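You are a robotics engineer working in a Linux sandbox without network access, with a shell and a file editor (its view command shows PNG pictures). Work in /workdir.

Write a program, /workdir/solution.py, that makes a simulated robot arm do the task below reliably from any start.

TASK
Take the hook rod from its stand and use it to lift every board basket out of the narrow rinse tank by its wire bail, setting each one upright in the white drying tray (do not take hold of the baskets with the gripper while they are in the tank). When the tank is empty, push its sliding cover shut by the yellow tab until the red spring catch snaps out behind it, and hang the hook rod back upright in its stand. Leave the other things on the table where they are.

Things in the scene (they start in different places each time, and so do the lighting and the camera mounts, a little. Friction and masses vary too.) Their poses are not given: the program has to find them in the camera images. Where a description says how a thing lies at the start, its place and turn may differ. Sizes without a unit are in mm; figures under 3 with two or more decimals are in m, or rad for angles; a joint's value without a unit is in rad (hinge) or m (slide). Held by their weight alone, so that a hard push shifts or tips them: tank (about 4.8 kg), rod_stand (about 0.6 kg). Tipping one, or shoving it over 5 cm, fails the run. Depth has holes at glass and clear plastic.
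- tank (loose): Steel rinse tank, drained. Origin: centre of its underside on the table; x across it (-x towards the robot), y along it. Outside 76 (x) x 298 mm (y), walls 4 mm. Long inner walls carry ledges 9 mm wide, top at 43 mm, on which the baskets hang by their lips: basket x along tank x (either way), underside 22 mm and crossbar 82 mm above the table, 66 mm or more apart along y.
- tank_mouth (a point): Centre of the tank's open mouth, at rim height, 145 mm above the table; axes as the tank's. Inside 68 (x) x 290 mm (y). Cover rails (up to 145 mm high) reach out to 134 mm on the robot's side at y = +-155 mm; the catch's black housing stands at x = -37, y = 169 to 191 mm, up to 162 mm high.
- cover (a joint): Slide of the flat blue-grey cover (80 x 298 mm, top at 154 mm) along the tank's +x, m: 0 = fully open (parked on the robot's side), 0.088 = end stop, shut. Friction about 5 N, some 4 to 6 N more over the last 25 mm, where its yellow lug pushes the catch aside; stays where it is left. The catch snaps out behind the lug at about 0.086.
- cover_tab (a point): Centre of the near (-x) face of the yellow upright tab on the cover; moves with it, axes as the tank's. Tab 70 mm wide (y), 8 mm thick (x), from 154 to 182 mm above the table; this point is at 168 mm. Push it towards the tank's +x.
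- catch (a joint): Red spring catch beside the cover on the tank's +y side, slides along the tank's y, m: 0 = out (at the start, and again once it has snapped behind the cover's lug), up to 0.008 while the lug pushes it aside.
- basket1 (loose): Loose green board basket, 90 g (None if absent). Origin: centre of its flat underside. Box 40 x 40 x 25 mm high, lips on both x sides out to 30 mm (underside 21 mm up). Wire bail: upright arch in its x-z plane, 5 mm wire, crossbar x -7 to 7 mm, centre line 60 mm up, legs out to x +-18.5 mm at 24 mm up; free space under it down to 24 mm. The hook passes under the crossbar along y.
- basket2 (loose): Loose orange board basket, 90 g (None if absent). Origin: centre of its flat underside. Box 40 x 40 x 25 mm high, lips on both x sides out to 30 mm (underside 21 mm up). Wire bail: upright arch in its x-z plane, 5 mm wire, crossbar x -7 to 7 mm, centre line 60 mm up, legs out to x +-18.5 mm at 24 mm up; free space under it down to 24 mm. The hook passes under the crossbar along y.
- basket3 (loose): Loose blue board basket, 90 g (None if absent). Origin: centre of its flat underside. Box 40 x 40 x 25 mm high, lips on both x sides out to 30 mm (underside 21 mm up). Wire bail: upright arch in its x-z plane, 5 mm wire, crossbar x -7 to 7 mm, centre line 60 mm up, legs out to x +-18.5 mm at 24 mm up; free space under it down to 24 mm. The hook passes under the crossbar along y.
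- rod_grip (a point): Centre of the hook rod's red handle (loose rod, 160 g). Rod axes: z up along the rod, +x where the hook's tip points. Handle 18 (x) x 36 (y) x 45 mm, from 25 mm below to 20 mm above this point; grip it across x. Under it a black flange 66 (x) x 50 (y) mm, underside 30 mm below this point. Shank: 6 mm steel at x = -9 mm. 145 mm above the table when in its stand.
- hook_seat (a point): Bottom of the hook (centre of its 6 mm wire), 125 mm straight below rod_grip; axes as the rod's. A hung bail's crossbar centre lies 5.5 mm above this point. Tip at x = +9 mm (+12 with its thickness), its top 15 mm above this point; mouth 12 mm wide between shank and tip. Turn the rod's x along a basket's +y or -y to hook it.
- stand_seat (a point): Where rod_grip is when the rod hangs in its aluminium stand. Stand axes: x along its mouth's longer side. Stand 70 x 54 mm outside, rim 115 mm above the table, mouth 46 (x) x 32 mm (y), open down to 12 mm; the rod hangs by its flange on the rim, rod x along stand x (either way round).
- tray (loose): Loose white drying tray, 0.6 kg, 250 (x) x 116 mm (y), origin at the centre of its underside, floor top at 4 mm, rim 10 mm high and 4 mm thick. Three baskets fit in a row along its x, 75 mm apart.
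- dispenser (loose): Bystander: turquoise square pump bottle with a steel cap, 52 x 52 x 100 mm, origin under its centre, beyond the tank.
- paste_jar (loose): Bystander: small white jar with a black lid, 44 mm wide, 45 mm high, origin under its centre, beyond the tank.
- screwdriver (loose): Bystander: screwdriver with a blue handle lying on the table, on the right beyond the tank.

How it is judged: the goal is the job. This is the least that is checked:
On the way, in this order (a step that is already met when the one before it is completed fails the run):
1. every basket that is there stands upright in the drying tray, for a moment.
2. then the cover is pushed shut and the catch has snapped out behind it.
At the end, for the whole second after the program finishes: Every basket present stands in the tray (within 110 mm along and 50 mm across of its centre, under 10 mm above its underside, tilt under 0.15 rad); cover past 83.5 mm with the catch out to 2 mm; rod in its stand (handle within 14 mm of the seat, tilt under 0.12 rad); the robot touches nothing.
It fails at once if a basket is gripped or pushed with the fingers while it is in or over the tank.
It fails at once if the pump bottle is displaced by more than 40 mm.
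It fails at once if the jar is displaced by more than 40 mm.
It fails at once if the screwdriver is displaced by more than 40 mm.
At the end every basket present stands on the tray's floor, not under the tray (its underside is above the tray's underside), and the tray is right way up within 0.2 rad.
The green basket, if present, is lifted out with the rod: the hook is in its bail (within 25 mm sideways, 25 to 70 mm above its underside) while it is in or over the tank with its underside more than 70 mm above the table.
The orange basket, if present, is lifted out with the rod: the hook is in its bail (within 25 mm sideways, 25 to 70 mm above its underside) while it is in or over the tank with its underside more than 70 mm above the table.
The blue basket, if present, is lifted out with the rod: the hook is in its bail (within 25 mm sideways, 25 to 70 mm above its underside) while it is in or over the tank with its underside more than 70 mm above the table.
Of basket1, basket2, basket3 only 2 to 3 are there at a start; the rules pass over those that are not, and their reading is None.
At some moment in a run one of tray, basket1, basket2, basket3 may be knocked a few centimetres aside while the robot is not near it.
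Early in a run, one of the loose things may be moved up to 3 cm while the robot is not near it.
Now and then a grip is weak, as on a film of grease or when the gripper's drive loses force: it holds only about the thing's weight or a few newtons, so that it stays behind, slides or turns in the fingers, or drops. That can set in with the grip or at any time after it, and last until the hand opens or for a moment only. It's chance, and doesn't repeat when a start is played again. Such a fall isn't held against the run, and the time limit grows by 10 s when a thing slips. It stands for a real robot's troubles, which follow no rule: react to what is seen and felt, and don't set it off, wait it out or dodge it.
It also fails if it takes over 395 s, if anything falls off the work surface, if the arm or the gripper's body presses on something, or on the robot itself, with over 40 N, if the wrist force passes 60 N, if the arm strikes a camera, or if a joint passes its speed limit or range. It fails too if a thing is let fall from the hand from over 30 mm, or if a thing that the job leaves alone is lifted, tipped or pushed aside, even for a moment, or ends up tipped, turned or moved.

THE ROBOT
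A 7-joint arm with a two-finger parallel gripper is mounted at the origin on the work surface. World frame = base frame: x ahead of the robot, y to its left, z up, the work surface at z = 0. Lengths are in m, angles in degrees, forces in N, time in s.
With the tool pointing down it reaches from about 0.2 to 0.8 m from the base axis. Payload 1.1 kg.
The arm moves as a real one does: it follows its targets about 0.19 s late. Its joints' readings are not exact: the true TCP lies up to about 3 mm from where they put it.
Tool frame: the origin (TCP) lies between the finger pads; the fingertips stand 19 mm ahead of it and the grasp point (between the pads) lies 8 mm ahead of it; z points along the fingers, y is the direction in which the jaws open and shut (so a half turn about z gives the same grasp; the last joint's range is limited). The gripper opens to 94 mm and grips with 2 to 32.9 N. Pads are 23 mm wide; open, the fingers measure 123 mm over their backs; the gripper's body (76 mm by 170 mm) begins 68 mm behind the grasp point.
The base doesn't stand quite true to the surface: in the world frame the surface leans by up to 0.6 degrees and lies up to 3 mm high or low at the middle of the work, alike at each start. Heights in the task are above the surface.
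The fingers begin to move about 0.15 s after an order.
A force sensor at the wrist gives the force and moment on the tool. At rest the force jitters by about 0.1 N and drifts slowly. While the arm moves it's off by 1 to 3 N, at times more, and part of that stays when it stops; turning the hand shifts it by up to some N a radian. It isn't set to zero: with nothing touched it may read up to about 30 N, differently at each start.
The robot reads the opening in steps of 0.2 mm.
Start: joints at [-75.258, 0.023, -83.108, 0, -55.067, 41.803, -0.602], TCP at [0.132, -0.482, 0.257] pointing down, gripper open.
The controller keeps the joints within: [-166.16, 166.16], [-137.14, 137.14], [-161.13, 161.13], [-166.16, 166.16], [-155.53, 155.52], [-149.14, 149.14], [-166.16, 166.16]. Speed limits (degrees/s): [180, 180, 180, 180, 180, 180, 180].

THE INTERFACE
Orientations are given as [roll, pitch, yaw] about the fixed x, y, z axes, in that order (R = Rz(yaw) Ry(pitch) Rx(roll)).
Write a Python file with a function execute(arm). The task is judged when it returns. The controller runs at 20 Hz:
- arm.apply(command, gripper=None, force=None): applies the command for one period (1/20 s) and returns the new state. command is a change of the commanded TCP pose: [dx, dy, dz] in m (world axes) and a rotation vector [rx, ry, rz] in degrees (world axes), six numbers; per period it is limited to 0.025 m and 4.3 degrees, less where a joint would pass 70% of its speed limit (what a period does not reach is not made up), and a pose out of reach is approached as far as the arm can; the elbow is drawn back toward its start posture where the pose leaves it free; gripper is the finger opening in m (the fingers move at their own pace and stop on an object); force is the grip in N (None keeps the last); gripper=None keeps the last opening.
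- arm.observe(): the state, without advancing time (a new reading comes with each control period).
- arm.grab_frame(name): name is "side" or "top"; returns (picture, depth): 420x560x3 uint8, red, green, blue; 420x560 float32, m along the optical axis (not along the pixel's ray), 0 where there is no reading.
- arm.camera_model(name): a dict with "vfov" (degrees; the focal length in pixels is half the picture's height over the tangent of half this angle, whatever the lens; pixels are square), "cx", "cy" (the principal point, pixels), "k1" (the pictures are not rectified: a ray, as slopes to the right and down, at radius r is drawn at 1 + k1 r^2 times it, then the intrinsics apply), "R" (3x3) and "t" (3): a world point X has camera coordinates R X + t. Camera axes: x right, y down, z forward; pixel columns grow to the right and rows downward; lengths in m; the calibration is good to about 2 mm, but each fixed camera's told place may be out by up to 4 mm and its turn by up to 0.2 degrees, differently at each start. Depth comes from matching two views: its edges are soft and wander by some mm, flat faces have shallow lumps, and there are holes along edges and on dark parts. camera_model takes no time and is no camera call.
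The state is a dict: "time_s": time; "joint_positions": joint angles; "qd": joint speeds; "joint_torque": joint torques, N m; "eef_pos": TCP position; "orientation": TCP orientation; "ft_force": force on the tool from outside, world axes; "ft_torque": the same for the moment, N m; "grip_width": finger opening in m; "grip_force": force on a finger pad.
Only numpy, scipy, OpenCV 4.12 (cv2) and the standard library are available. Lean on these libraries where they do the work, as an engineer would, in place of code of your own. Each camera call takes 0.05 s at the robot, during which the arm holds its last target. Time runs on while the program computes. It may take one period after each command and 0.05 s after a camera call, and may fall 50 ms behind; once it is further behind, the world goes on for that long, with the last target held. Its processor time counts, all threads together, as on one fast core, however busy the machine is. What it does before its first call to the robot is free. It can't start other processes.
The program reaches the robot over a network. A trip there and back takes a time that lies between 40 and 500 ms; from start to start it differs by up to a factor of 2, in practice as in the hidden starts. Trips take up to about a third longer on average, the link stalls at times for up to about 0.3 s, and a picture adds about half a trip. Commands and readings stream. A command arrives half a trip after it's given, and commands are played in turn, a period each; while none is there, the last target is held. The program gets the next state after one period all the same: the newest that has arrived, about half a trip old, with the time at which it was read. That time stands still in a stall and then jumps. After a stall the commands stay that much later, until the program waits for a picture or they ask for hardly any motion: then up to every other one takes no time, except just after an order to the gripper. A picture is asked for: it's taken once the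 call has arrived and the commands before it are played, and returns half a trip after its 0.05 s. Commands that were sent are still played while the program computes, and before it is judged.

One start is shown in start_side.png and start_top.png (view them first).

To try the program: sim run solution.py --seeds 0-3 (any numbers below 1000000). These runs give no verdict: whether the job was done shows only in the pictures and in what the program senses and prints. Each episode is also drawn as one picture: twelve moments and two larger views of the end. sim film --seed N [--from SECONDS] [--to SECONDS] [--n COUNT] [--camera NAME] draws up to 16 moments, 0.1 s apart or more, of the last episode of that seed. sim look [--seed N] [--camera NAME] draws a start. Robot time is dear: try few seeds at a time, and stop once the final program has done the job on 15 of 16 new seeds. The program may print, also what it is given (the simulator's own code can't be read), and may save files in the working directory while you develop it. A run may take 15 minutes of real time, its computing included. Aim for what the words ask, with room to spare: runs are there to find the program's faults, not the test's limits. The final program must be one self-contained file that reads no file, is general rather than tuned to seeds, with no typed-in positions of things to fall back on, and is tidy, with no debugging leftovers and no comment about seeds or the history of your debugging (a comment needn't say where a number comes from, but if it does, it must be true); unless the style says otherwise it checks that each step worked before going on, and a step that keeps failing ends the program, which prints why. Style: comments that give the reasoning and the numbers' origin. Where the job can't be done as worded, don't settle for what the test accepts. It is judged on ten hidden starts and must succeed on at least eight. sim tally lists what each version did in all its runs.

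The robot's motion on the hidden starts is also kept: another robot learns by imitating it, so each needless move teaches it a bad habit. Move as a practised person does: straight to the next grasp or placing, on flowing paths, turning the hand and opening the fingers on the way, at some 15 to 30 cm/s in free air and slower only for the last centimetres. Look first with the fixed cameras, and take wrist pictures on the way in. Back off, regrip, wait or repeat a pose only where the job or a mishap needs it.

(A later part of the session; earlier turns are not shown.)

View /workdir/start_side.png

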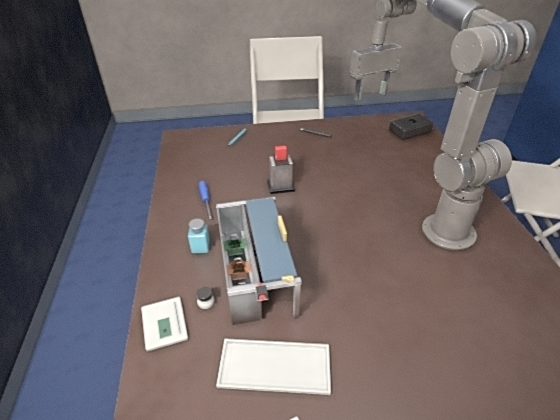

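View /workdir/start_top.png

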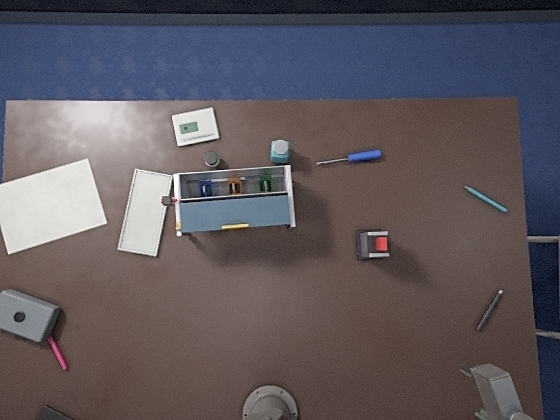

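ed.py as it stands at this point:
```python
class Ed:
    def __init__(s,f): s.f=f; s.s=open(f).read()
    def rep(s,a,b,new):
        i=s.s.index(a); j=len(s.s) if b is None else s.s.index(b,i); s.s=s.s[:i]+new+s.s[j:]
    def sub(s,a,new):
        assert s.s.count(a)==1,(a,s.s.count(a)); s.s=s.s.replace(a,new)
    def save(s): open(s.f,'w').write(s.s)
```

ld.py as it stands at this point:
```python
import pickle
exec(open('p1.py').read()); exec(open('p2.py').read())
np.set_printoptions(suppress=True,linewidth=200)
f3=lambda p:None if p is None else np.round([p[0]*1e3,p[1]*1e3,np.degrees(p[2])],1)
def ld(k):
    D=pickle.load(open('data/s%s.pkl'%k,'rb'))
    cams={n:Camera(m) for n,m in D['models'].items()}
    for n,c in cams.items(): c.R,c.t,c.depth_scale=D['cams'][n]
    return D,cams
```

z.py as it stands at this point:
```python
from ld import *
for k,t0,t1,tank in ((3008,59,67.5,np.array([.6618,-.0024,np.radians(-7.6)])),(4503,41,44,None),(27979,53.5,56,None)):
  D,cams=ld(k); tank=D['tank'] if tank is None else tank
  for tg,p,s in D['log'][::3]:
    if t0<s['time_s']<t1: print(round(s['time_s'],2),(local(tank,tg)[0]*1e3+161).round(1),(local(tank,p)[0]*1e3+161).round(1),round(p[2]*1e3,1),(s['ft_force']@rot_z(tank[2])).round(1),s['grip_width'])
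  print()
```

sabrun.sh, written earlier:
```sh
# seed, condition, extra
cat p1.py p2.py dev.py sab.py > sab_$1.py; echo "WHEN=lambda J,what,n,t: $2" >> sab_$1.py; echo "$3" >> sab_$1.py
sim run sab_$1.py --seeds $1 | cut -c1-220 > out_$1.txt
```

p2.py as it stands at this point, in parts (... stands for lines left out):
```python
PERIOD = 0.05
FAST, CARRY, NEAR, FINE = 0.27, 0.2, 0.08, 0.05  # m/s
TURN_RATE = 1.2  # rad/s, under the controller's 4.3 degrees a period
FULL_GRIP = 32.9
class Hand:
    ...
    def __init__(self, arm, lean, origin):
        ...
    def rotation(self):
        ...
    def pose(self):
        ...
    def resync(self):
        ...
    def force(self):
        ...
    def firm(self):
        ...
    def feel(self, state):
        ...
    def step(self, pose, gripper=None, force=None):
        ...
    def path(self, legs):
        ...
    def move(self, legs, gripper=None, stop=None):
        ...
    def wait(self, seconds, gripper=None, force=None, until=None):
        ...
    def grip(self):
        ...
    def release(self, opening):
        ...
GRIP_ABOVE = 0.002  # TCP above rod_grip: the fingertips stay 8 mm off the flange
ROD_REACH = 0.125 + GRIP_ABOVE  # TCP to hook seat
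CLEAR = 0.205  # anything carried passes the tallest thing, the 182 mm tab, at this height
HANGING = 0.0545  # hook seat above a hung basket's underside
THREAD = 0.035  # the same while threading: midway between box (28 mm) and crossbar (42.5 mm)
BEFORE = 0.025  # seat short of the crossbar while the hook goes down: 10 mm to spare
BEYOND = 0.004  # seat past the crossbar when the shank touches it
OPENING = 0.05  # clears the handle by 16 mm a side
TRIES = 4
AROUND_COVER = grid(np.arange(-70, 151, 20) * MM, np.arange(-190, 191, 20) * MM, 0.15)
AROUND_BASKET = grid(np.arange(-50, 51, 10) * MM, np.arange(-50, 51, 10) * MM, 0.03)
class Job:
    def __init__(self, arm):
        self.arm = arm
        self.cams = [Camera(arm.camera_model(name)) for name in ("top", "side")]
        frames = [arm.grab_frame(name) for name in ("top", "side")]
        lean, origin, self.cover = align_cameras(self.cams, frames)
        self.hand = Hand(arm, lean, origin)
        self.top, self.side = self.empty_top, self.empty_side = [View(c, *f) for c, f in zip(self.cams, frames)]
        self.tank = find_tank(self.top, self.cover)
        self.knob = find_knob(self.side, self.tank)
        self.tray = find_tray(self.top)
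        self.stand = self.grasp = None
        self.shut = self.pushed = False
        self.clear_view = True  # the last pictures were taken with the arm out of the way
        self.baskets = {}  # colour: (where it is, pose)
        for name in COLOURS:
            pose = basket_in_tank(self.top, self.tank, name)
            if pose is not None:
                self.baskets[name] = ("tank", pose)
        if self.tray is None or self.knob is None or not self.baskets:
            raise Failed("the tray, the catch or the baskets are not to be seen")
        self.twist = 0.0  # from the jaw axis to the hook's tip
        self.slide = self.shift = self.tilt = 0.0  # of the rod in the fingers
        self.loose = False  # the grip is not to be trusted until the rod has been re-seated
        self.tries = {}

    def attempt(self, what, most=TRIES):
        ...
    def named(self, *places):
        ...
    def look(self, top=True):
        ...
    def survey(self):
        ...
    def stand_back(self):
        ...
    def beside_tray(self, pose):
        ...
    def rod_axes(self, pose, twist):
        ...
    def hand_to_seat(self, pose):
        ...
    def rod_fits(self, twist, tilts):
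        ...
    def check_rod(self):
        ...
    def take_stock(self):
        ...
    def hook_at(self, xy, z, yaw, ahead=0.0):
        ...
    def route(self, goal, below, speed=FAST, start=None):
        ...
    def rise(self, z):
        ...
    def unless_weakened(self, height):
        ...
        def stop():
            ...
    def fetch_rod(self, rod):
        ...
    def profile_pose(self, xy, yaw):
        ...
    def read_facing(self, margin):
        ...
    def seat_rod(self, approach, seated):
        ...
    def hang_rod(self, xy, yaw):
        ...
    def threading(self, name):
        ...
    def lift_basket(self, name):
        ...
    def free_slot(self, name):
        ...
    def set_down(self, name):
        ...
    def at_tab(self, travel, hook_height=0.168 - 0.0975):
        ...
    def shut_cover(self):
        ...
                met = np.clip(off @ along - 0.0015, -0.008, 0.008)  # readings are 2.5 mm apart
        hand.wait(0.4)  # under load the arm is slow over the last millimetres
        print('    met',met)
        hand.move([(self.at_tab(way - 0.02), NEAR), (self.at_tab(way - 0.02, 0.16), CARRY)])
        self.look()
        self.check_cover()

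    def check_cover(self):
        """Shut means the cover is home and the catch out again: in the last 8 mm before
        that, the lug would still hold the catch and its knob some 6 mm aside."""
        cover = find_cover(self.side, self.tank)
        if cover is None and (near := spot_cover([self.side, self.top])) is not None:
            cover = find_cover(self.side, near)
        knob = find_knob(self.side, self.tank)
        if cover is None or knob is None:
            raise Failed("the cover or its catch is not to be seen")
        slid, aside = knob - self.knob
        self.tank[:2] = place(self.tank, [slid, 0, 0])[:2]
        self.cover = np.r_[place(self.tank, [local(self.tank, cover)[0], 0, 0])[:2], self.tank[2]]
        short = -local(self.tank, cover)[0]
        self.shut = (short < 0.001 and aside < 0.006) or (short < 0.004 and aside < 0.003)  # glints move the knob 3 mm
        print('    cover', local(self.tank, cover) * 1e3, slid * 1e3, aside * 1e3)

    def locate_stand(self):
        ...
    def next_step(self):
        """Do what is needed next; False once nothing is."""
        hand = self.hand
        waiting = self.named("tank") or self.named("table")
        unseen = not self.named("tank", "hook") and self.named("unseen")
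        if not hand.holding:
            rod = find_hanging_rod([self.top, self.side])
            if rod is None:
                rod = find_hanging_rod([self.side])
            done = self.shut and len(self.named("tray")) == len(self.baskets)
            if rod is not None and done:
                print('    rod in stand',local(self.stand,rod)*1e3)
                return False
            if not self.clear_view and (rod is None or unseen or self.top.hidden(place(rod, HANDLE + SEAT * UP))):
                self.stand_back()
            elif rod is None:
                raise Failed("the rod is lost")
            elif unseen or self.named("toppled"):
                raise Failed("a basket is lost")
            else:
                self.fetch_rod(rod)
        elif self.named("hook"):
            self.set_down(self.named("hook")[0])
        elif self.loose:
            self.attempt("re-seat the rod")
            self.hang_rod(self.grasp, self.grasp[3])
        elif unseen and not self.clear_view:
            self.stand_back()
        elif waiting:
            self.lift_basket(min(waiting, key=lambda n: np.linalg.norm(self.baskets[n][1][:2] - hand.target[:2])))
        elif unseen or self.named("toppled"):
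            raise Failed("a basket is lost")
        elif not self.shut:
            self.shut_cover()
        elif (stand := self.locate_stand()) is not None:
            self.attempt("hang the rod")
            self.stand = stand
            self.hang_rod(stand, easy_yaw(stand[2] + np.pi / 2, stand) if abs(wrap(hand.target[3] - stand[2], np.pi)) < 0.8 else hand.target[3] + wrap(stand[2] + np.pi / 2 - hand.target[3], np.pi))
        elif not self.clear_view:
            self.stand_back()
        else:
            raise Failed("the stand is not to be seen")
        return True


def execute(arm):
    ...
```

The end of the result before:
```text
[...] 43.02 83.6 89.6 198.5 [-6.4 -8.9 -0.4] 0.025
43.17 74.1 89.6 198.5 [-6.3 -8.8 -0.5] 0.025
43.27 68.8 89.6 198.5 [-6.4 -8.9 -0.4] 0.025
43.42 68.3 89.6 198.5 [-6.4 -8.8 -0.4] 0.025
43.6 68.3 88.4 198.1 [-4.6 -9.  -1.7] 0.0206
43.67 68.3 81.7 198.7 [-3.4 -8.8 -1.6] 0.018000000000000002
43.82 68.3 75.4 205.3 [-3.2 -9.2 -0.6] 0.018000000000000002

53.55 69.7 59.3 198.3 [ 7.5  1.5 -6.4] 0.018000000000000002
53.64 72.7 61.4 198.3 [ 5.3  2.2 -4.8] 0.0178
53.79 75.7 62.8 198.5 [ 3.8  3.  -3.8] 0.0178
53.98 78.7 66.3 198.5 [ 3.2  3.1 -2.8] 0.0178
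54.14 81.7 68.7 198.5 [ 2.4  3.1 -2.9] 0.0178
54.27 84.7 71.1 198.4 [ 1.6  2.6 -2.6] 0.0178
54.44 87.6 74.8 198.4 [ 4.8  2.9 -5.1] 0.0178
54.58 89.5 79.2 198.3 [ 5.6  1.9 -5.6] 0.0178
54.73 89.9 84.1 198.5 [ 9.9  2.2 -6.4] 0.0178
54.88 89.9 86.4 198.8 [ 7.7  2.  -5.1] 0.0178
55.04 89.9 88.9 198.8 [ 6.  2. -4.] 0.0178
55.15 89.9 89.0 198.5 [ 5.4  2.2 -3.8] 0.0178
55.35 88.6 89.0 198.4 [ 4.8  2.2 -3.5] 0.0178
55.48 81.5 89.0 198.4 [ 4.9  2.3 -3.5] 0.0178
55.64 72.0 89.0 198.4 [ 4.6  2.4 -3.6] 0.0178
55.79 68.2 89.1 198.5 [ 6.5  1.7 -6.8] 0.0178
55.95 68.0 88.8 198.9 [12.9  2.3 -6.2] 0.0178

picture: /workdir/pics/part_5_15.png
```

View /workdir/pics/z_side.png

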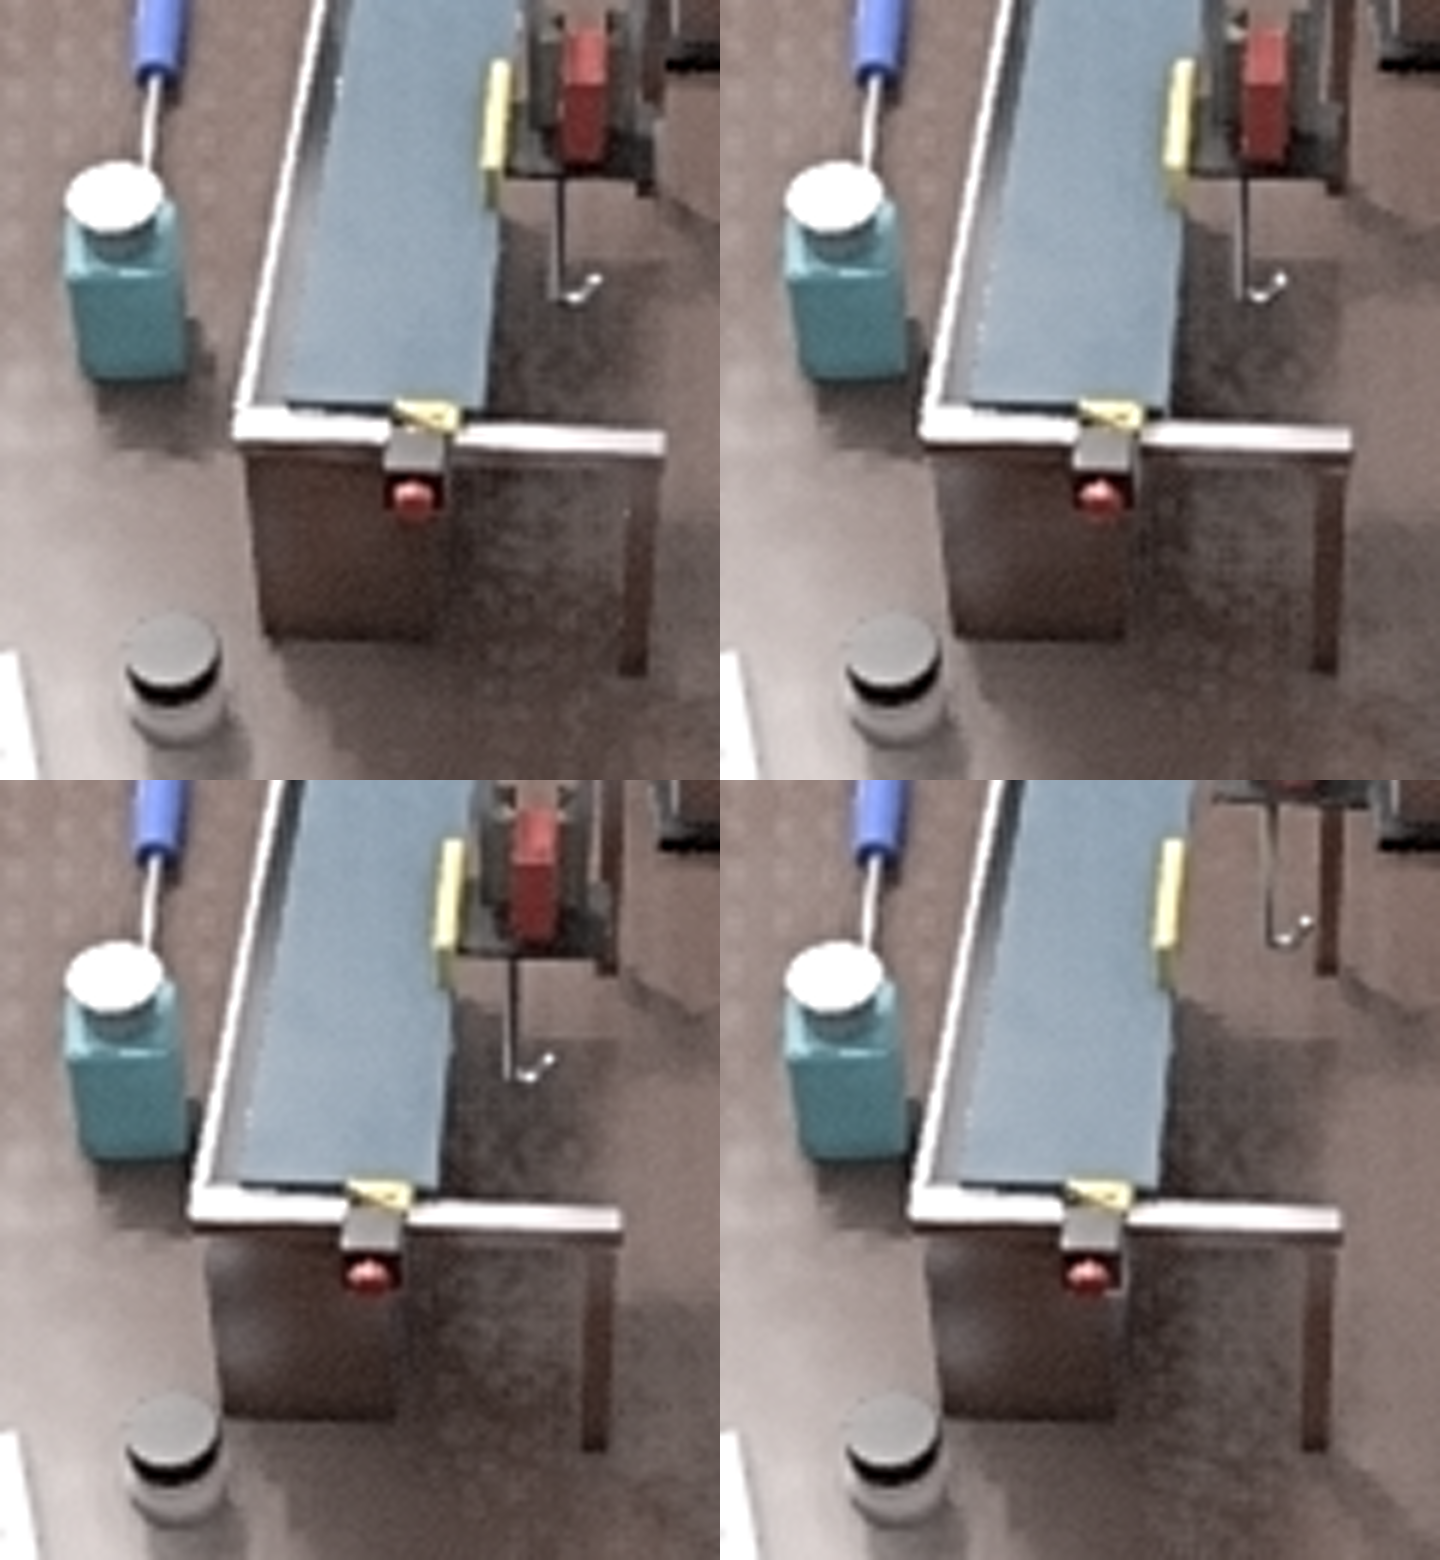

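```bash
cd /workdir; python3 - <<'E'
from ed import Ed
e=Ed('p2.py')
e.sub('''    def check_cover(self):''','''    def press_cover_home(self):
        """On a slippery table the tank gives way before the catch does. So weigh it down:
        the flange bears on the tab's top while the shank pushes its face. The rod leans
        0.1 rad to keep the hook off the tank's wall."""
        self.attempt("press the cover home", 2)
        hand = self.hand
        cover = local(self.tank, self.cover)[0]
        along = np.r_[rot_z(self.tank[2])[:, 0], 0, 0]
        pose = hand_at(place(self.tank, [cover - 0.040, 0, 0]), 0.183, np.pi + self.tank[2], 0.1 - self.tilt)
        pose[:3] -= hand_rotation(pose).apply([self.shift - 0.003, 0, GRIP_ABOVE + 0.030 + self.slide])
        lifted = np.array([0, 0, 1, 0, 0])
        clear = pose - 0.035 * along + 0.025 * lifted
        hand.move([(np.r_[hand.target[:2] - 0.01 * along[:2], clear[2:]], CARRY), (clear, NEAR),
                   (pose - 0.015 * along + 0.01 * lifted, FINE), (pose + 0.004 * lifted, FINE)])
        hand.wait(0.6)
        unloaded, travelled, goal = hand.force()[2], 0.0, 0.003 - cover
        pose, bearing, settled = hand.target.copy(), False, 0
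        for _ in range(round(12 / PERIOD)):
            lacking = BEARING - (hand.force()[2] - unloaded)
            pose[2] -= np.clip(lacking * 0.15 * MM, -4 * MM, 3 * MM) * PERIOD
            bearing |= lacking < 8
            travelled = min(travelled + bearing * 0.01 * PERIOD, goal)
            hand.step(pose + travelled * along)
            settled += travelled == goal
            if settled * PERIOD > 0.6:
                break
        hand.move([(hand.target + 0.012 * lifted, FINE), (hand.target - 0.035 * along + 0.02 * lifted, NEAR), (hand.target - 0.035 * along + 0.075 * lifted, CARRY)])
        self.look()
        self.check_cover()

    def check_cover(self):''')
e.sub("TRIES = 4\n","BEARING = 25  # N; adds half the tank's weight\nTRIES = 4\n")
e.sub("""        elif not self.shut:
            self.shut_cover()
""","""        elif not self.shut:
            self.press_cover_home() if self.tank_slides else self.shut_cover()
""")
e.sub("self.shut = self.pushed = False","self.shut = self.pushed = self.tank_slides = False")
e.sub("        print('    cover', ","        self.tank_slides |= slid > 0.003\n        print('    cover', ")
e.save()
E
cat > nob.py <<'E'
_i2=Job.__init__
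def _i3(s,arm): _i2(s,arm); s.baskets={}
Job.__init__=_i3
E
cat p1.py p2.py dev.py nob.py > exp.py; sim run exp.py --seeds 15 | cut -c1-200
cat > z.py <<'E'
from ld import *
D,cams=ld(3008); tank=np.array([.6618,-.0024,np.radians(-7.6)])
for tg,p,s in D['log'][::3]:
    if tg[4]>.09: print(round(s['time_s'],2),(local(tank,tg)[0]*1e3).round(1),(local(tank,p)[0]*1e3).round(1),round(tg[2]*1e3,1),round(p[2]*1e3,1),(s['ft_force']@rot_z(tank[2])).round(1),s['grip_width'])
E
python3 z.py
```

```text
seed 15: ran (36.57 s, 0.36 s of it while the program computed)
  peaks (forces smoothed over 0.04 s; joint_speed as a share of its limit): {'wrist_N': 29.52, 'joint_speed': 0.44}
  printed:
      0.9 s: take the rod
    !! firm 5.66
        facing 0.249 0.369
        rod [ 0.37  1.58 -1.36  0.  ] [ 0.37  1.58 -1.36  0.  ] False
        [661.7  -2.2  -7.6] True [552.6 446.9   7.3] {}
      9.2 s: shut the cover
        met -0.0034894736219354358
        cover [-10.70021879   0.09809972] 11.131745782683167 3.3125236536319935
     16.9 s: press the cover home
        cover [0.36175832 0.19854594] 1.4298693635535555 2.0233191087901115
     28.3 s: hang the rod
        [674.1  -3.8  -7.6] True [552.6 447.    7.4] {}
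        rod in stand [ 2.26033083 -0.15850497]
    Done: baskets in the tray, cover latched, rod in its stand.
    saved 3008
seed 15 drawn, picture: /workdir/pics/film_33_15.png
1 run
18.28 -101.9 -96.4 244.3 276.8 [-2.5 -1.5  2.3] 0.0178
18.45 -98.2 -96.2 240.9 271.8 [-2.4 -3.2  2.8] 0.0178
18.6 -88.1 -98.0 240.1 265.6 [-3.4 -1.6  1.8] 0.0178
18.74 -77.2 -99.7 239.3 258.9 [-2.4 -1.7  3.7] 0.0178
18.9 -69.4 -101.1 236.1 251.8 [-4.3 -0.7  2.8] 0.0178
19.04 -63.3 -100.2 231.7 247.0 [-3.4 -2.9  2.3] 0.0178
19.16 -57.2 -94.3 227.4 245.6 [-2.8 -2.7  3.7] 0.0178
19.32 -50.7 -82.3 223.8 243.1 [-3.4 -1.9  3.1] 0.0178
19.49 -44.1 -71.9 221.0 238.0 [-1.8 -2.2  2.6] 0.0178
19.64 -40.2 -65.3 219.4 233.5 [-2.9 -2.5  3.1] 0.0178
19.79 -39.5 -59.0 219.1 229.2 [-3.5 -2.4  2.9] 0.0178
19.93 -39.5 -53.1 219.1 225.9 [-3.3 -2.6  3. ] 0.0178
20.08 -39.5 -45.7 219.1 222.5 [-2.7 -2.   2.6] 0.0178
20.14 -39.5 -43.8 219.1 221.7 [-2.8 -2.3  2.9] 0.0178
20.36 -39.5 -39.8 219.1 220.1 [-2.9 -2.1  2.7] 0.0178
20.55 -39.5 -39.5 218.7 220.2 [-2.6 -2.3  2.9] 0.0178
20.7 -39.5 -39.4 218.2 220.2 [-2.8 -2.3  3.1] 0.0178
20.84 -39.5 -39.3 217.8 220.1 [-2.6 -2.5  2.9] 0.0178
20.97 -39.5 -39.2 217.3 220.1 [-2.9 -2.7  2.9] 0.0178
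21.14 -39.5 -39.0 216.9 220.1 [-2.9 -2.7  2.7] 0.0178
21.3 -39.5 -38.9 216.4 220.2 [-2.8 -2.6  3. ] 0.0178
21.44 -39.5 -38.8 216.0 220.1 [-2.9 -2.7  3. ] 0.0178
21.58 -39.5 -38.7 215.5 220.2 [-3.2 -2.8  3.1] 0.0178
21.74 -39.5 -38.8 215.1 219.5 [-3.5 -2.6  2.9] 0.0178
21.85 -39.5 -38.9 214.6 218.4 [-3. -2.  3.] 0.0178
22.02 -39.5 -39.1 214.2 217.2 [-3.2 -2.4  3. ] 0.0178
22.09 -39.5 -39.1 213.7 216.9 [-3.  -2.3  3.1] 0.0178
22.33 -39.5 -39.2 213.3 216.1 [-2.8 -2.5  3.2] 0.0178
22.48 -39.5 -39.3 212.8 215.7 [-2.9 -2.2  3.7] 0.0178
22.63 -39.5 -39.2 212.4 215.5 [-3.4 -2.4  6. ] 0.0178
22.77 -39.5 -39.2 211.9 215.4 [-4.1 -2.5  8.8] 0.0178
22.88 -39.5 -39.2 211.5 215.3 [-4.8 -2.4 11.4] 0.0178
23.09 -39.5 -39.2 211.2 215.3 [-5.2 -2.6 14.1] 0.0178
23.23 -39.5 -39.1 210.9 215.3 [-5.7 -2.6 16.3] 0.0178
23.4 -39.5 -39.1 210.7 215.2 [-6.2 -2.7 18.2] 0.0178
23.48 -39.5 -39.1 210.4 215.2 [-6.3 -2.7 19. ] 0.0178
23.57 -39.5 -39.1 210.3 215.2 [-6.5 -2.8 19.7] 0.0178
23.85 -39.0 -39.1 210.1 215.2 [-7.  -3.  21.7] 0.0178
23.97 -37.5 -39.1 210.0 215.2 [-7.3 -2.8 22.2] 0.0178
24.07 -36.0 -39.1 209.8 215.2 [-7.3 -2.9 22.6] 0.0178
24.29 -34.5 -39.1 209.7 215.2 [-7.6 -3.  23.2] 0.0178
24.44 -33.0 -39.0 209.6 215.2 [-9.1 -3.  27.6] 0.0178
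24.57 -31.5 -38.9 209.7 215.1 [-10.7  -3.2  31.8] 0.0178
24.73 -30.0 -38.5 209.8 215.1 [-11.6  -4.1  32.3] 0.0178
24.88 -28.5 -37.2 209.9 215.1 [-10.6  -4.3  32.1] 0.0178
25.03 -27.0 -34.4 210.0 215.1 [-8.2 -3.7 30.9] 0.0178
25.17 -25.8 -32.3 210.0 215.0 [-8.6 -3.7 30.5] 0.0178
25.34 -25.8 -30.6 210.1 215.1 [-8.6 -3.8 29.9] 0.0178
25.48 -25.8 -28.4 210.1 215.1 [-6.2 -4.2 28.8] 0.0178
25.62 -25.8 -25.2 210.2 215.0 [-5.4 -4.1 28.1] 0.0178
25.79 -25.8 -24.9 210.2 215.0 [-5.8 -4.2 28. ] 0.0178
25.94 -25.8 -24.9 212.0 215.0 [-5.8 -4.2 27.8] 0.0178
26.09 -26.4 -24.9 217.5 215.1 [-5.8 -4.2 27.6] 0.0178
26.22 -31.6 -24.9 222.8 215.1 [-5.6 -4.2 27.6] 0.0178
26.4 -42.2 -24.8 225.9 215.1 [-5.  -4.  21.7] 0.0178
26.46 -53.3 -24.8 230.0 215.1 [-3.8 -4.  19.5] 0.0178
26.66 -59.7 -24.9 244.9 215.3 [-0.7 -2.4 10.5] 0.0178
26.82 -60.8 -28.8 269.7 216.0 [-2.  -1.9  2.1] 0.0178
26.98 -60.8 -41.8 283.5 222.4 [-2.2 -1.4  2. ] 0.0178
27.13 -60.8 -52.2 285.2 231.4 [-3.5 -2.5  3.1] 0.0178
28.48 -60.8 -60.7 288.4 286.2 [-2.8 -2.5  2.8] 0.0178
28.54 -60.9 -60.7 305.9 286.2 [-2.8 -2.5  3. ] 0.0178
28.8 -64.3 -60.7 327.2 286.2 [-2.9 -2.3  2.8] 0.0178
```

```bash
cd /workdir; wc p1.py p2.py; cat -n p1.py | sed -n 1,330p
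```

```bash
cd /workdir; cat -n p1.py | sed -n 331,800p
```

```bash
cd /workdir; cat -n p2.py | sed -n 1,380p
```

```bash
cd /workdir; cat -n p2.py | sed -n 381,900p; cat dev.py ld.py ed.py sab.py sabrun.sh v.py
```

```text
  467  3018 22311 p1.py
  576  3585 29624 p2.py
 1043  6603 51935 total
     1	"""Empty the rinse tank with the hook rod, latch its cover and hang the rod back.
     2	
     3	All poses are in a table frame (z = 0 on the surface), fitted to the first depth
     4	pictures. A thing's pose is (x, y, yaw); the hand's is (x, y, z, yaw, tilt).
     5	Sizes without a stated origin are those of the task description.
     6	
     7	The hook has about 5 mm of room in a bail, less than the cameras' absolute error.
     8	It works because rod and baskets are measured by the same cameras and the rod is
     9	gripped where they say it is: the error they have in common drops out.
    10	"""
    11	import itertools
    12	
    13	import cv2
    14	import numpy as np
    15	from scipy import ndimage
    16	from scipy.optimize import least_squares, linprog, minimize
    17	from scipy.spatial.transform import Rotation
    18	
    19	cv2.setNumThreads(1)  # processor time is robot time, and threads only add to it
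    20	MM = 1e-3
    21	UP = np.array([0.0, 0.0, 1.0])
    22	COLOURS = ("green", "orange", "blue")
    23	
    24	
    25	class Failed(Exception):
    26	    """The job cannot go on."""
    27	
    28	
    29	class Dropped(Exception):
    30	    """The fingers have closed on nothing."""
    31	
    32	
    33	# ---------------------------------------------------------------- geometry
    34	
    35	def rot_z(a):
    36	    return np.array([[np.cos(a), -np.sin(a), 0], [np.sin(a), np.cos(a), 0], [0, 0, 1]])
    37	
    38	
    39	def wrap(a, period=2 * np.pi):
    40	    return (a + period / 2) % period - period / 2
    41	
    42	
    43	def place(pose, points):
    44	    """Points of a thing standing at pose (x, y, yaw), in the table frame."""
    45	    return np.asarray(points, float) @ rot_z(pose[2]).T + [pose[0], pose[1], 0]
    46	
    47	
    48	def local(pose, points):
    49	    """The inverse of place, for x and y only."""
    50	    return (np.asarray(points)[..., :2] - pose[:2]) @ rot_z(pose[2])[:2, :2]
    51	
    52	
    53	def box(xs, ys, zs):
    54	    """Corners, in m, of a box whose faces are given in mm."""
    55	    return np.array(list(itertools.product(xs, ys, zs)), float) * MM
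    56	
    57	
    58	def grid(xs, ys, z):
    59	    return np.stack(np.broadcast_arrays(xs[:, None], ys[None, :], z), -1)
    60	
    61	
    62	def peak(values, positions):
    63	    """Place of the maximum, refined by a parabola through its neighbours."""
    64	    i = int(np.clip(np.argmax(values), 1, len(values) - 2))
    65	    a, b, c = values[i - 1:i + 2]
    66	    shift = np.clip(0.5 * (a - c) / min(a - 2 * b + c, -1e-9), -1, 1)
    67	    return positions[i] + shift * (positions[1] - positions[0])
    68	
    69	
    70	def hand_at(xy, z, yaw, tilt=0.0):
    71	    return np.array([xy[0], xy[1], z, yaw, tilt])
    72	
    73	
    74	def hand_rotation(pose):
    75	    """Fingers down, turned by yaw, then tilted about the axis of the jaws."""
    76	    return Rotation.from_euler("ZXY", [pose[3], np.pi, pose[4]])
    77	
    78	
    79	def jaw_axis(yaw):
    80	    return np.array([np.sin(yaw), -np.cos(yaw)])
    81	
    82	
    83	def easy_yaw(yaw, xy, period=np.pi):
    84	    """The equivalent hand yaw that keeps the last joint nearest mid-range at xy."""
    85	    middle = np.pi + np.arctan2(xy[1], xy[0])
    86	    return middle + wrap(yaw - middle, period)
    87	
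    88	
    89	COVER_TOP = box((-40, 40), (-149, 149), (154,))
    90	TRAY_TOP = box((-125, 125), (-58, 58), (10,))
    91	HANDLE = box((-9, 9), (-18, 18), (-25, 20))
    92	FLANGE = box((-33, 33), (-25, 25), (-30, -25))
    93	WIRE = np.array([[-9, 0, -30], [-9, 0, -120], [-4, 0, -125], [4, 0, -125], [9, 0, -120], [9, 0, -113]]) * MM
    94	BASKET_BOX = box((-20, 20), (-20, 20), (0, 25))
    95	BASKET_LIPS = box((-30, 30), (-16, 16), (21, 25))  # their width is read from the pictures
    96	BASKET = np.vstack([BASKET_BOX, BASKET_LIPS])
    97	SEAT = 0.145  # height of rod_grip in the stand
    98	
    99	
   100	# ---------------------------------------------------------------- cameras
   101	
   102	def lookup(image, uv):
   103	    return cv2.remap(image, uv.astype(np.float32), None, cv2.INTER_LINEAR, borderMode=cv2.BORDER_REPLICATE)
   104	
   105	
   106	class Camera:
   107	    def __init__(self, model):
   108	        self.R, self.t = np.array(model["R"]), np.array(model["t"])
   109	        self.k1 = model["k1"]
   110	        self.centre = np.array([model["cx"], model["cy"]])
   111	        self.focal = 210 / np.tan(np.radians(model["vfov"]) / 2)
   112	        drawn = (np.dstack(np.meshgrid(np.arange(560.0), np.arange(420.0))) - self.centre) / self.focal
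   113	        slopes = drawn
   114	        for _ in range(4):
   115	            slopes = drawn / (1 + self.k1 * (slopes ** 2).sum(-1, keepdims=True))
   116	        self.rays = np.dstack([slopes, np.ones((420, 560))]).astype(np.float32)
   117	        self.depth_scale = 1.0
   118	
   119	    @property
   120	    def eye(self):
   121	        return -self.t @ self.R
   122	
   123	    def project(self, points):
   124	        x, y, z = np.moveaxis(points @ self.R.T + self.t, -1, 0)
   125	        gain = self.focal / z * (1 + self.k1 * (x * x + y * y) / (z * z))
   126	        return np.stack([x * gain, y * gain], -1) + self.centre
   127	
   128	    def cloud(self, depth):
   129	        d = np.where(depth > 0, depth * np.float32(self.depth_scale), np.float32("nan"))
   130	        return (self.rays * d[..., None] - self.t.astype(np.float32)) @ self.R.astype(np.float32)
   131	
   132	    def on_level(self, mask, z):
   133	        """Where the masked pixels' rays meet height z: sharper than the depth is."""
   134	        rays = self.rays[mask] @ self.R
   135	        return self.eye + rays * ((z - self.eye[2]) / rays[:, 2:])
   136	
   137	
   138	class View:
   139	    """One picture with its depth."""
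   140	
   141	    def __init__(self, cam, picture, depth):
   142	        self.cam, self.picture = cam, picture
   143	        self.r, self.g, self.b = cv2.split(picture.astype(np.float32))
   144	        self.value = np.maximum(np.maximum(self.r, self.g), self.b)
   145	        self.colours = {}
   146	        self.points = cam.cloud(depth)
   147	        self.height = np.ascontiguousarray(self.points[..., 2])
   148	
   149	    def sample(self, image, points):
   150	        return lookup(image, self.cam.project(points))
   151	
   152	    def hidden(self, points):
   153	        """Share of the points behind the arm, the only thing over 0.2 m high."""
   154	        return np.mean(self.sample(self.height, np.reshape(points, (1, -1, 3))) > 0.2)
   155	
   156	    def colour(self, name):
   157	        """How far each pixel leans to the named colour, in grey levels, shade made up for."""
   158	        if name not in self.colours:
   159	            r, g, b = self.r, self.g, self.b
   160	            if name == "green":
   161	                lean = g - np.maximum(r, b)
   162	            elif name == "blue":  # the cover and the bottle have more green in them
   163	                lean = b - np.maximum(r, g) - np.maximum(g - r - 0.5 * (b - g), 0)
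   164	            elif name == "orange":  # the table is paler, and red has no more green than blue
   165	                lean = np.minimum(r - g, 3 * (g - b)) - 0.1 * r
   166	            else:
   167	                lean = r - g - np.maximum(g - b, 0) - 0.1 * r
   168	            self.colours[name] = lean * np.maximum(160 / (self.value + 40), 1)
   169	        return self.colours[name]
   170	
   171	
   172	def table_plane(cam, depth):
   173	    """(a, b, c) of z = a x + b y + c, fitted over the middle of the work."""
   174	    p = cam.cloud(depth)[::3, ::3].reshape(-1, 3).astype(float)
   175	    p = p[(abs(p[:, 0] - 0.5) < 0.3) & (abs(p[:, 1]) < 0.5) & (abs(p[:, 2]) < 0.03)]
   176	    A = np.c_[p[:, :2], np.ones(len(p))]
   177	    keep = np.ones(len(p), bool)
   178	    for _ in range(5):
   179	        plane = np.linalg.lstsq(A[keep], p[keep, 2], rcond=None)[0]
   180	        off = p[:, 2] - A @ plane
   181	        keep = abs(off) < 2.5 * off[keep].std()
   182	    return plane
   183	
   184	
   185	def align_cameras(cams, frames):
   186	    """Move both cameras into the table frame; returns its rotation and origin, and the cover's pose.
   187	
   188	    Their errors are independent, so they meet halfway: in height and lean on the
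   189	    table, sideways on the cover, which both see well.
   190	    """
   191	    planes = [table_plane(cam, depth) for cam, (_, depth) in zip(cams, frames)]
   192	    mean = np.mean(planes, 0)
   193	    lean, origin = Rotation.from_rotvec([mean[1], -mean[0], 0]), mean[2] * UP
   194	    for cam, plane in zip(cams, planes):
   195	        cam.t = cam.t + cam.R @ origin
   196	        cam.R = cam.R @ lean.as_matrix()
   197	        cam.depth_scale = cam.eye[2] / (cam.eye[2] - (plane - mean) @ [0.5, 0, 1])
   198	    views = [View(cam, *frame) for cam, frame in zip(cams, frames)]
   199	    near = spot_cover(views)
   200	    covers = [None if near is None else find_cover(view, near) for view in views]
   201	    if any(cover is None for cover in covers):
   202	        raise Failed("the tank's cover is not to be seen")
   203	    for cam, cover in zip(cams, covers):
   204	        cam.t = cam.t - cam.R @ np.r_[(np.mean(covers, 0) - cover)[:2], 0]
   205	    return lean, origin, np.mean(covers, 0)
   206	
   207	
   208	# ---------------------------------------------------------------- finding things
   209	
   210	def largest_blob(mask, least):
   211	    count, labels, stats, _ = cv2.connectedComponentsWithStats(mask.astype(np.uint8))
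   212	    if count < 2 or stats[1:, cv2.CC_STAT_AREA].max() < least:
   213	        return None
   214	    return labels == 1 + np.argmax(stats[1:, cv2.CC_STAT_AREA])
   215	
   216	
   217	def outline_points(cam, score, corners, reach, contrast):
   218	    """Search across a convex solid's outline for where the score falls most steeply.
   219	
   220	    Returns the outline points that have such an edge (as mixes of the corners), their
   221	    normals, the edges' pixels, and the number of points tried.
   222	    """
   223	    uv = cam.project(corners)
   224	    hull = cv2.convexHull(uv.astype(np.float32), returnPoints=False).ravel()
   225	    unit = np.eye(len(uv))
   226	    mix, normals = [], []
   227	    for i, j in zip(hull, np.roll(hull, -1)):
   228	        edge = uv[j] - uv[i]
   229	        length = np.hypot(*edge)
   230	        if length > 4:  # blur rounds the corners, so stay 1.5 pixels off them
   231	            s = np.linspace(1.5 / length, 1 - 1.5 / length, int(min(length - 2, 40)))[:, None]
   232	            mix.append((1 - s) * unit[i] + s * unit[j])
   233	            normals.append(np.tile([edge[1] / length, -edge[0] / length], (len(s), 1)))
   234	    mix, normals = np.vstack(mix), np.vstack(normals)
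   235	    start = cam.project(mix @ corners)
   236	    steps = np.arange(-reach, reach + 0.01, 0.25)
   237	    line = start[:, None] + steps[None, :, None] * normals[:, None]
   238	    fall = lookup(score, line - normals[:, None]) - lookup(score, line + normals[:, None])
   239	    weight = np.maximum(fall - 0.7 * fall.max(1, keepdims=True), 0) + 1e-9
   240	    found = start + normals * (weight @ steps / weight.sum(1))[:, None]
   241	    good = fall.max(1) > contrast
   242	    return mix[good], normals[good], found[good], len(mix)
   243	
   244	
   245	def fit_outline(sights, solid, guess, contrast, reaches=(4, 2, 2)):
   246	    """Pose of an upright solid from (camera, score picture) pairs, and the share of
   247	    its outline that was found within a pixel."""
   248	    pose = np.array(guess, float)
   249	    for reach in reaches:
   250	        edges = [(cam, *outline_points(cam, score, place(pose, solid), reach, contrast)) for cam, score in sights]
   251	
   252	        def misfit(p):
   253	            return np.concatenate([((cam.project(mix @ place(p, solid)) - found) * normals).sum(1)
   254	                                   for cam, mix, normals, found, _ in edges])
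   255	
   256	        if len(misfit(pose)) < 12:
   257	            return pose, 0.0
   258	        pose = least_squares(misfit, pose, loss="soft_l1", f_scale=0.3, x_scale=[MM, MM, 0.02], max_nfev=6).x
   259	    return pose, np.sum(abs(misfit(pose)) < 1) / sum(e[-1] for e in edges)
   260	
   261	
   262	def spot_cover(views):
   263	    """Rough pose of the cover: a blue-grey patch at its height, from a view in which
   264	    glare has not shortened it."""
   265	    for view in views:
   266	        blob = largest_blob((view.b - view.r > 0.09 * view.value) & (abs(view.height - 0.154) < 0.02), 600)
   267	        if blob is not None:
   268	            (x, y), (w, h), turn = cv2.minAreaRect(view.cam.on_level(blob, 0.154)[:, :2].astype(np.float32))
   269	            if abs(max(w, h) - 0.298) < 0.02:
   270	                return [x, y, wrap(np.radians(turn + (90 if w > h else 0)), np.pi)]  # its -x faces the robot
   271	    return None
   272	
   273	
   274	def find_cover(view, near):
   275	    pose, share = fit_outline([(view.cam, view.b - view.r)], COVER_TOP, near, 7, (6, 3, 2))
   276	    return pose if share > 0.4 else None
   277	
   278	
   279	def find_tank(top, cover):
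   280	    """The cover gives y and yaw, but starts up to a centimetre from fully open: x comes
   281	    from the far wall's top, a bright line 36 mm from the tank's middle."""
   282	    xs = np.arange(90, 140, 0.5) * MM
   283	    profile = np.median(top.sample(top.g, place(cover, grid(xs, np.linspace(-0.13, 0.13, 60), 0.145))), 1)
   284	    ridge = profile[10:-10] - (profile[:-20] + profile[20:]) / 2
   285	    return np.r_[place(cover, [peak(ridge, xs[10:-10]) - 0.036, 0, 0])[:2], cover[2]]
   286	
   287	
   288	def find_knob(side, tank):
   289	    """The red knob on the catch's outer end, which faces the side camera: (x, y) in the
   290	    tank's frame, taken as lying at the cover's height."""
   291	    flat = grid(np.arange(-60, 0.0) * MM, np.arange(175, 235.0) * MM, 0.154)
   292	    red = side.sample(side.colour("red"), place(tank, flat))
   293	    red -= np.median(red)
   294	    if red.max() < 12:
   295	        return None
   296	    weight = np.maximum(red - 0.5 * red.max(), 0)
   297	    return np.tensordot(weight, flat[..., :2], 2) / weight.sum()
   298	
   299	
   300	def find_hanging_rod(views):
   301	    """Pose of the rod's handle at the stand's height; its yaw holds either way round."""
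   302	    first = views[0]
   303	    blob = largest_blob((first.colour("red") > 35) & (abs(first.height - SEAT) < 0.04), 50)
   304	    if blob is None:
   305	        return None
   306	    x, y, _ = first.cam.on_level(blob, SEAT).mean(0)
   307	    sights = [(v.cam, v.r - v.g) for v in views]
   308	    pose, share = max((fit_outline(sights, HANDLE + SEAT * UP, [x, y, a], 12) for a in np.radians([0, 45, 90, 135])),
   309	                      key=lambda fit: fit[1])
   310	    return pose if share > 0.5 else None
   311	
   312	
   313	def find_stand(view, near):
   314	    """Pose of the empty stand, by matching its bright rim around the dark mouth."""
   315	    cell, span = 2 * MM, 20
   316	    x, y = np.meshgrid(np.arange(-42, 43, 2), np.arange(-34, 35, 2), indexing="ij")
   317	    rim = ((abs(x) < 35) & (abs(y) < 27) & ((abs(x) > 23) | (abs(y) > 16))).astype(np.float32)
   318	    flat = grid(*[(np.arange(n + 2 * span) - span - n // 2) * cell for n in rim.shape], 0.115)
   319	    yaws = np.radians(np.arange(-95, 96, 5))
   320	    scores = np.array([cv2.matchTemplate(view.sample(view.b, place([*near[:2], yaw], flat)),
   321	                                         ndimage.gaussian_filter(rim, 0.8), cv2.TM_CCOEFF_NORMED) for yaw in yaws])
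   322	    k, i, j = np.unravel_index(np.argmax(scores), scores.shape)
   323	    shifts = np.arange(-span, span + 1) * cell
   324	    middle = place([*near[:2], yaws[k]], [peak(scores[k, :, j], shifts), peak(scores[k, i], shifts), 0])
   325	    return np.r_[middle[:2], peak(scores.max((1, 2)), yaws)] if scores.max() > 0.65 else None
   326	
   327	
   328	def find_tray(top, near=None):
   329	    """Pose of the tray, anywhere or near its last pose.
   330
```

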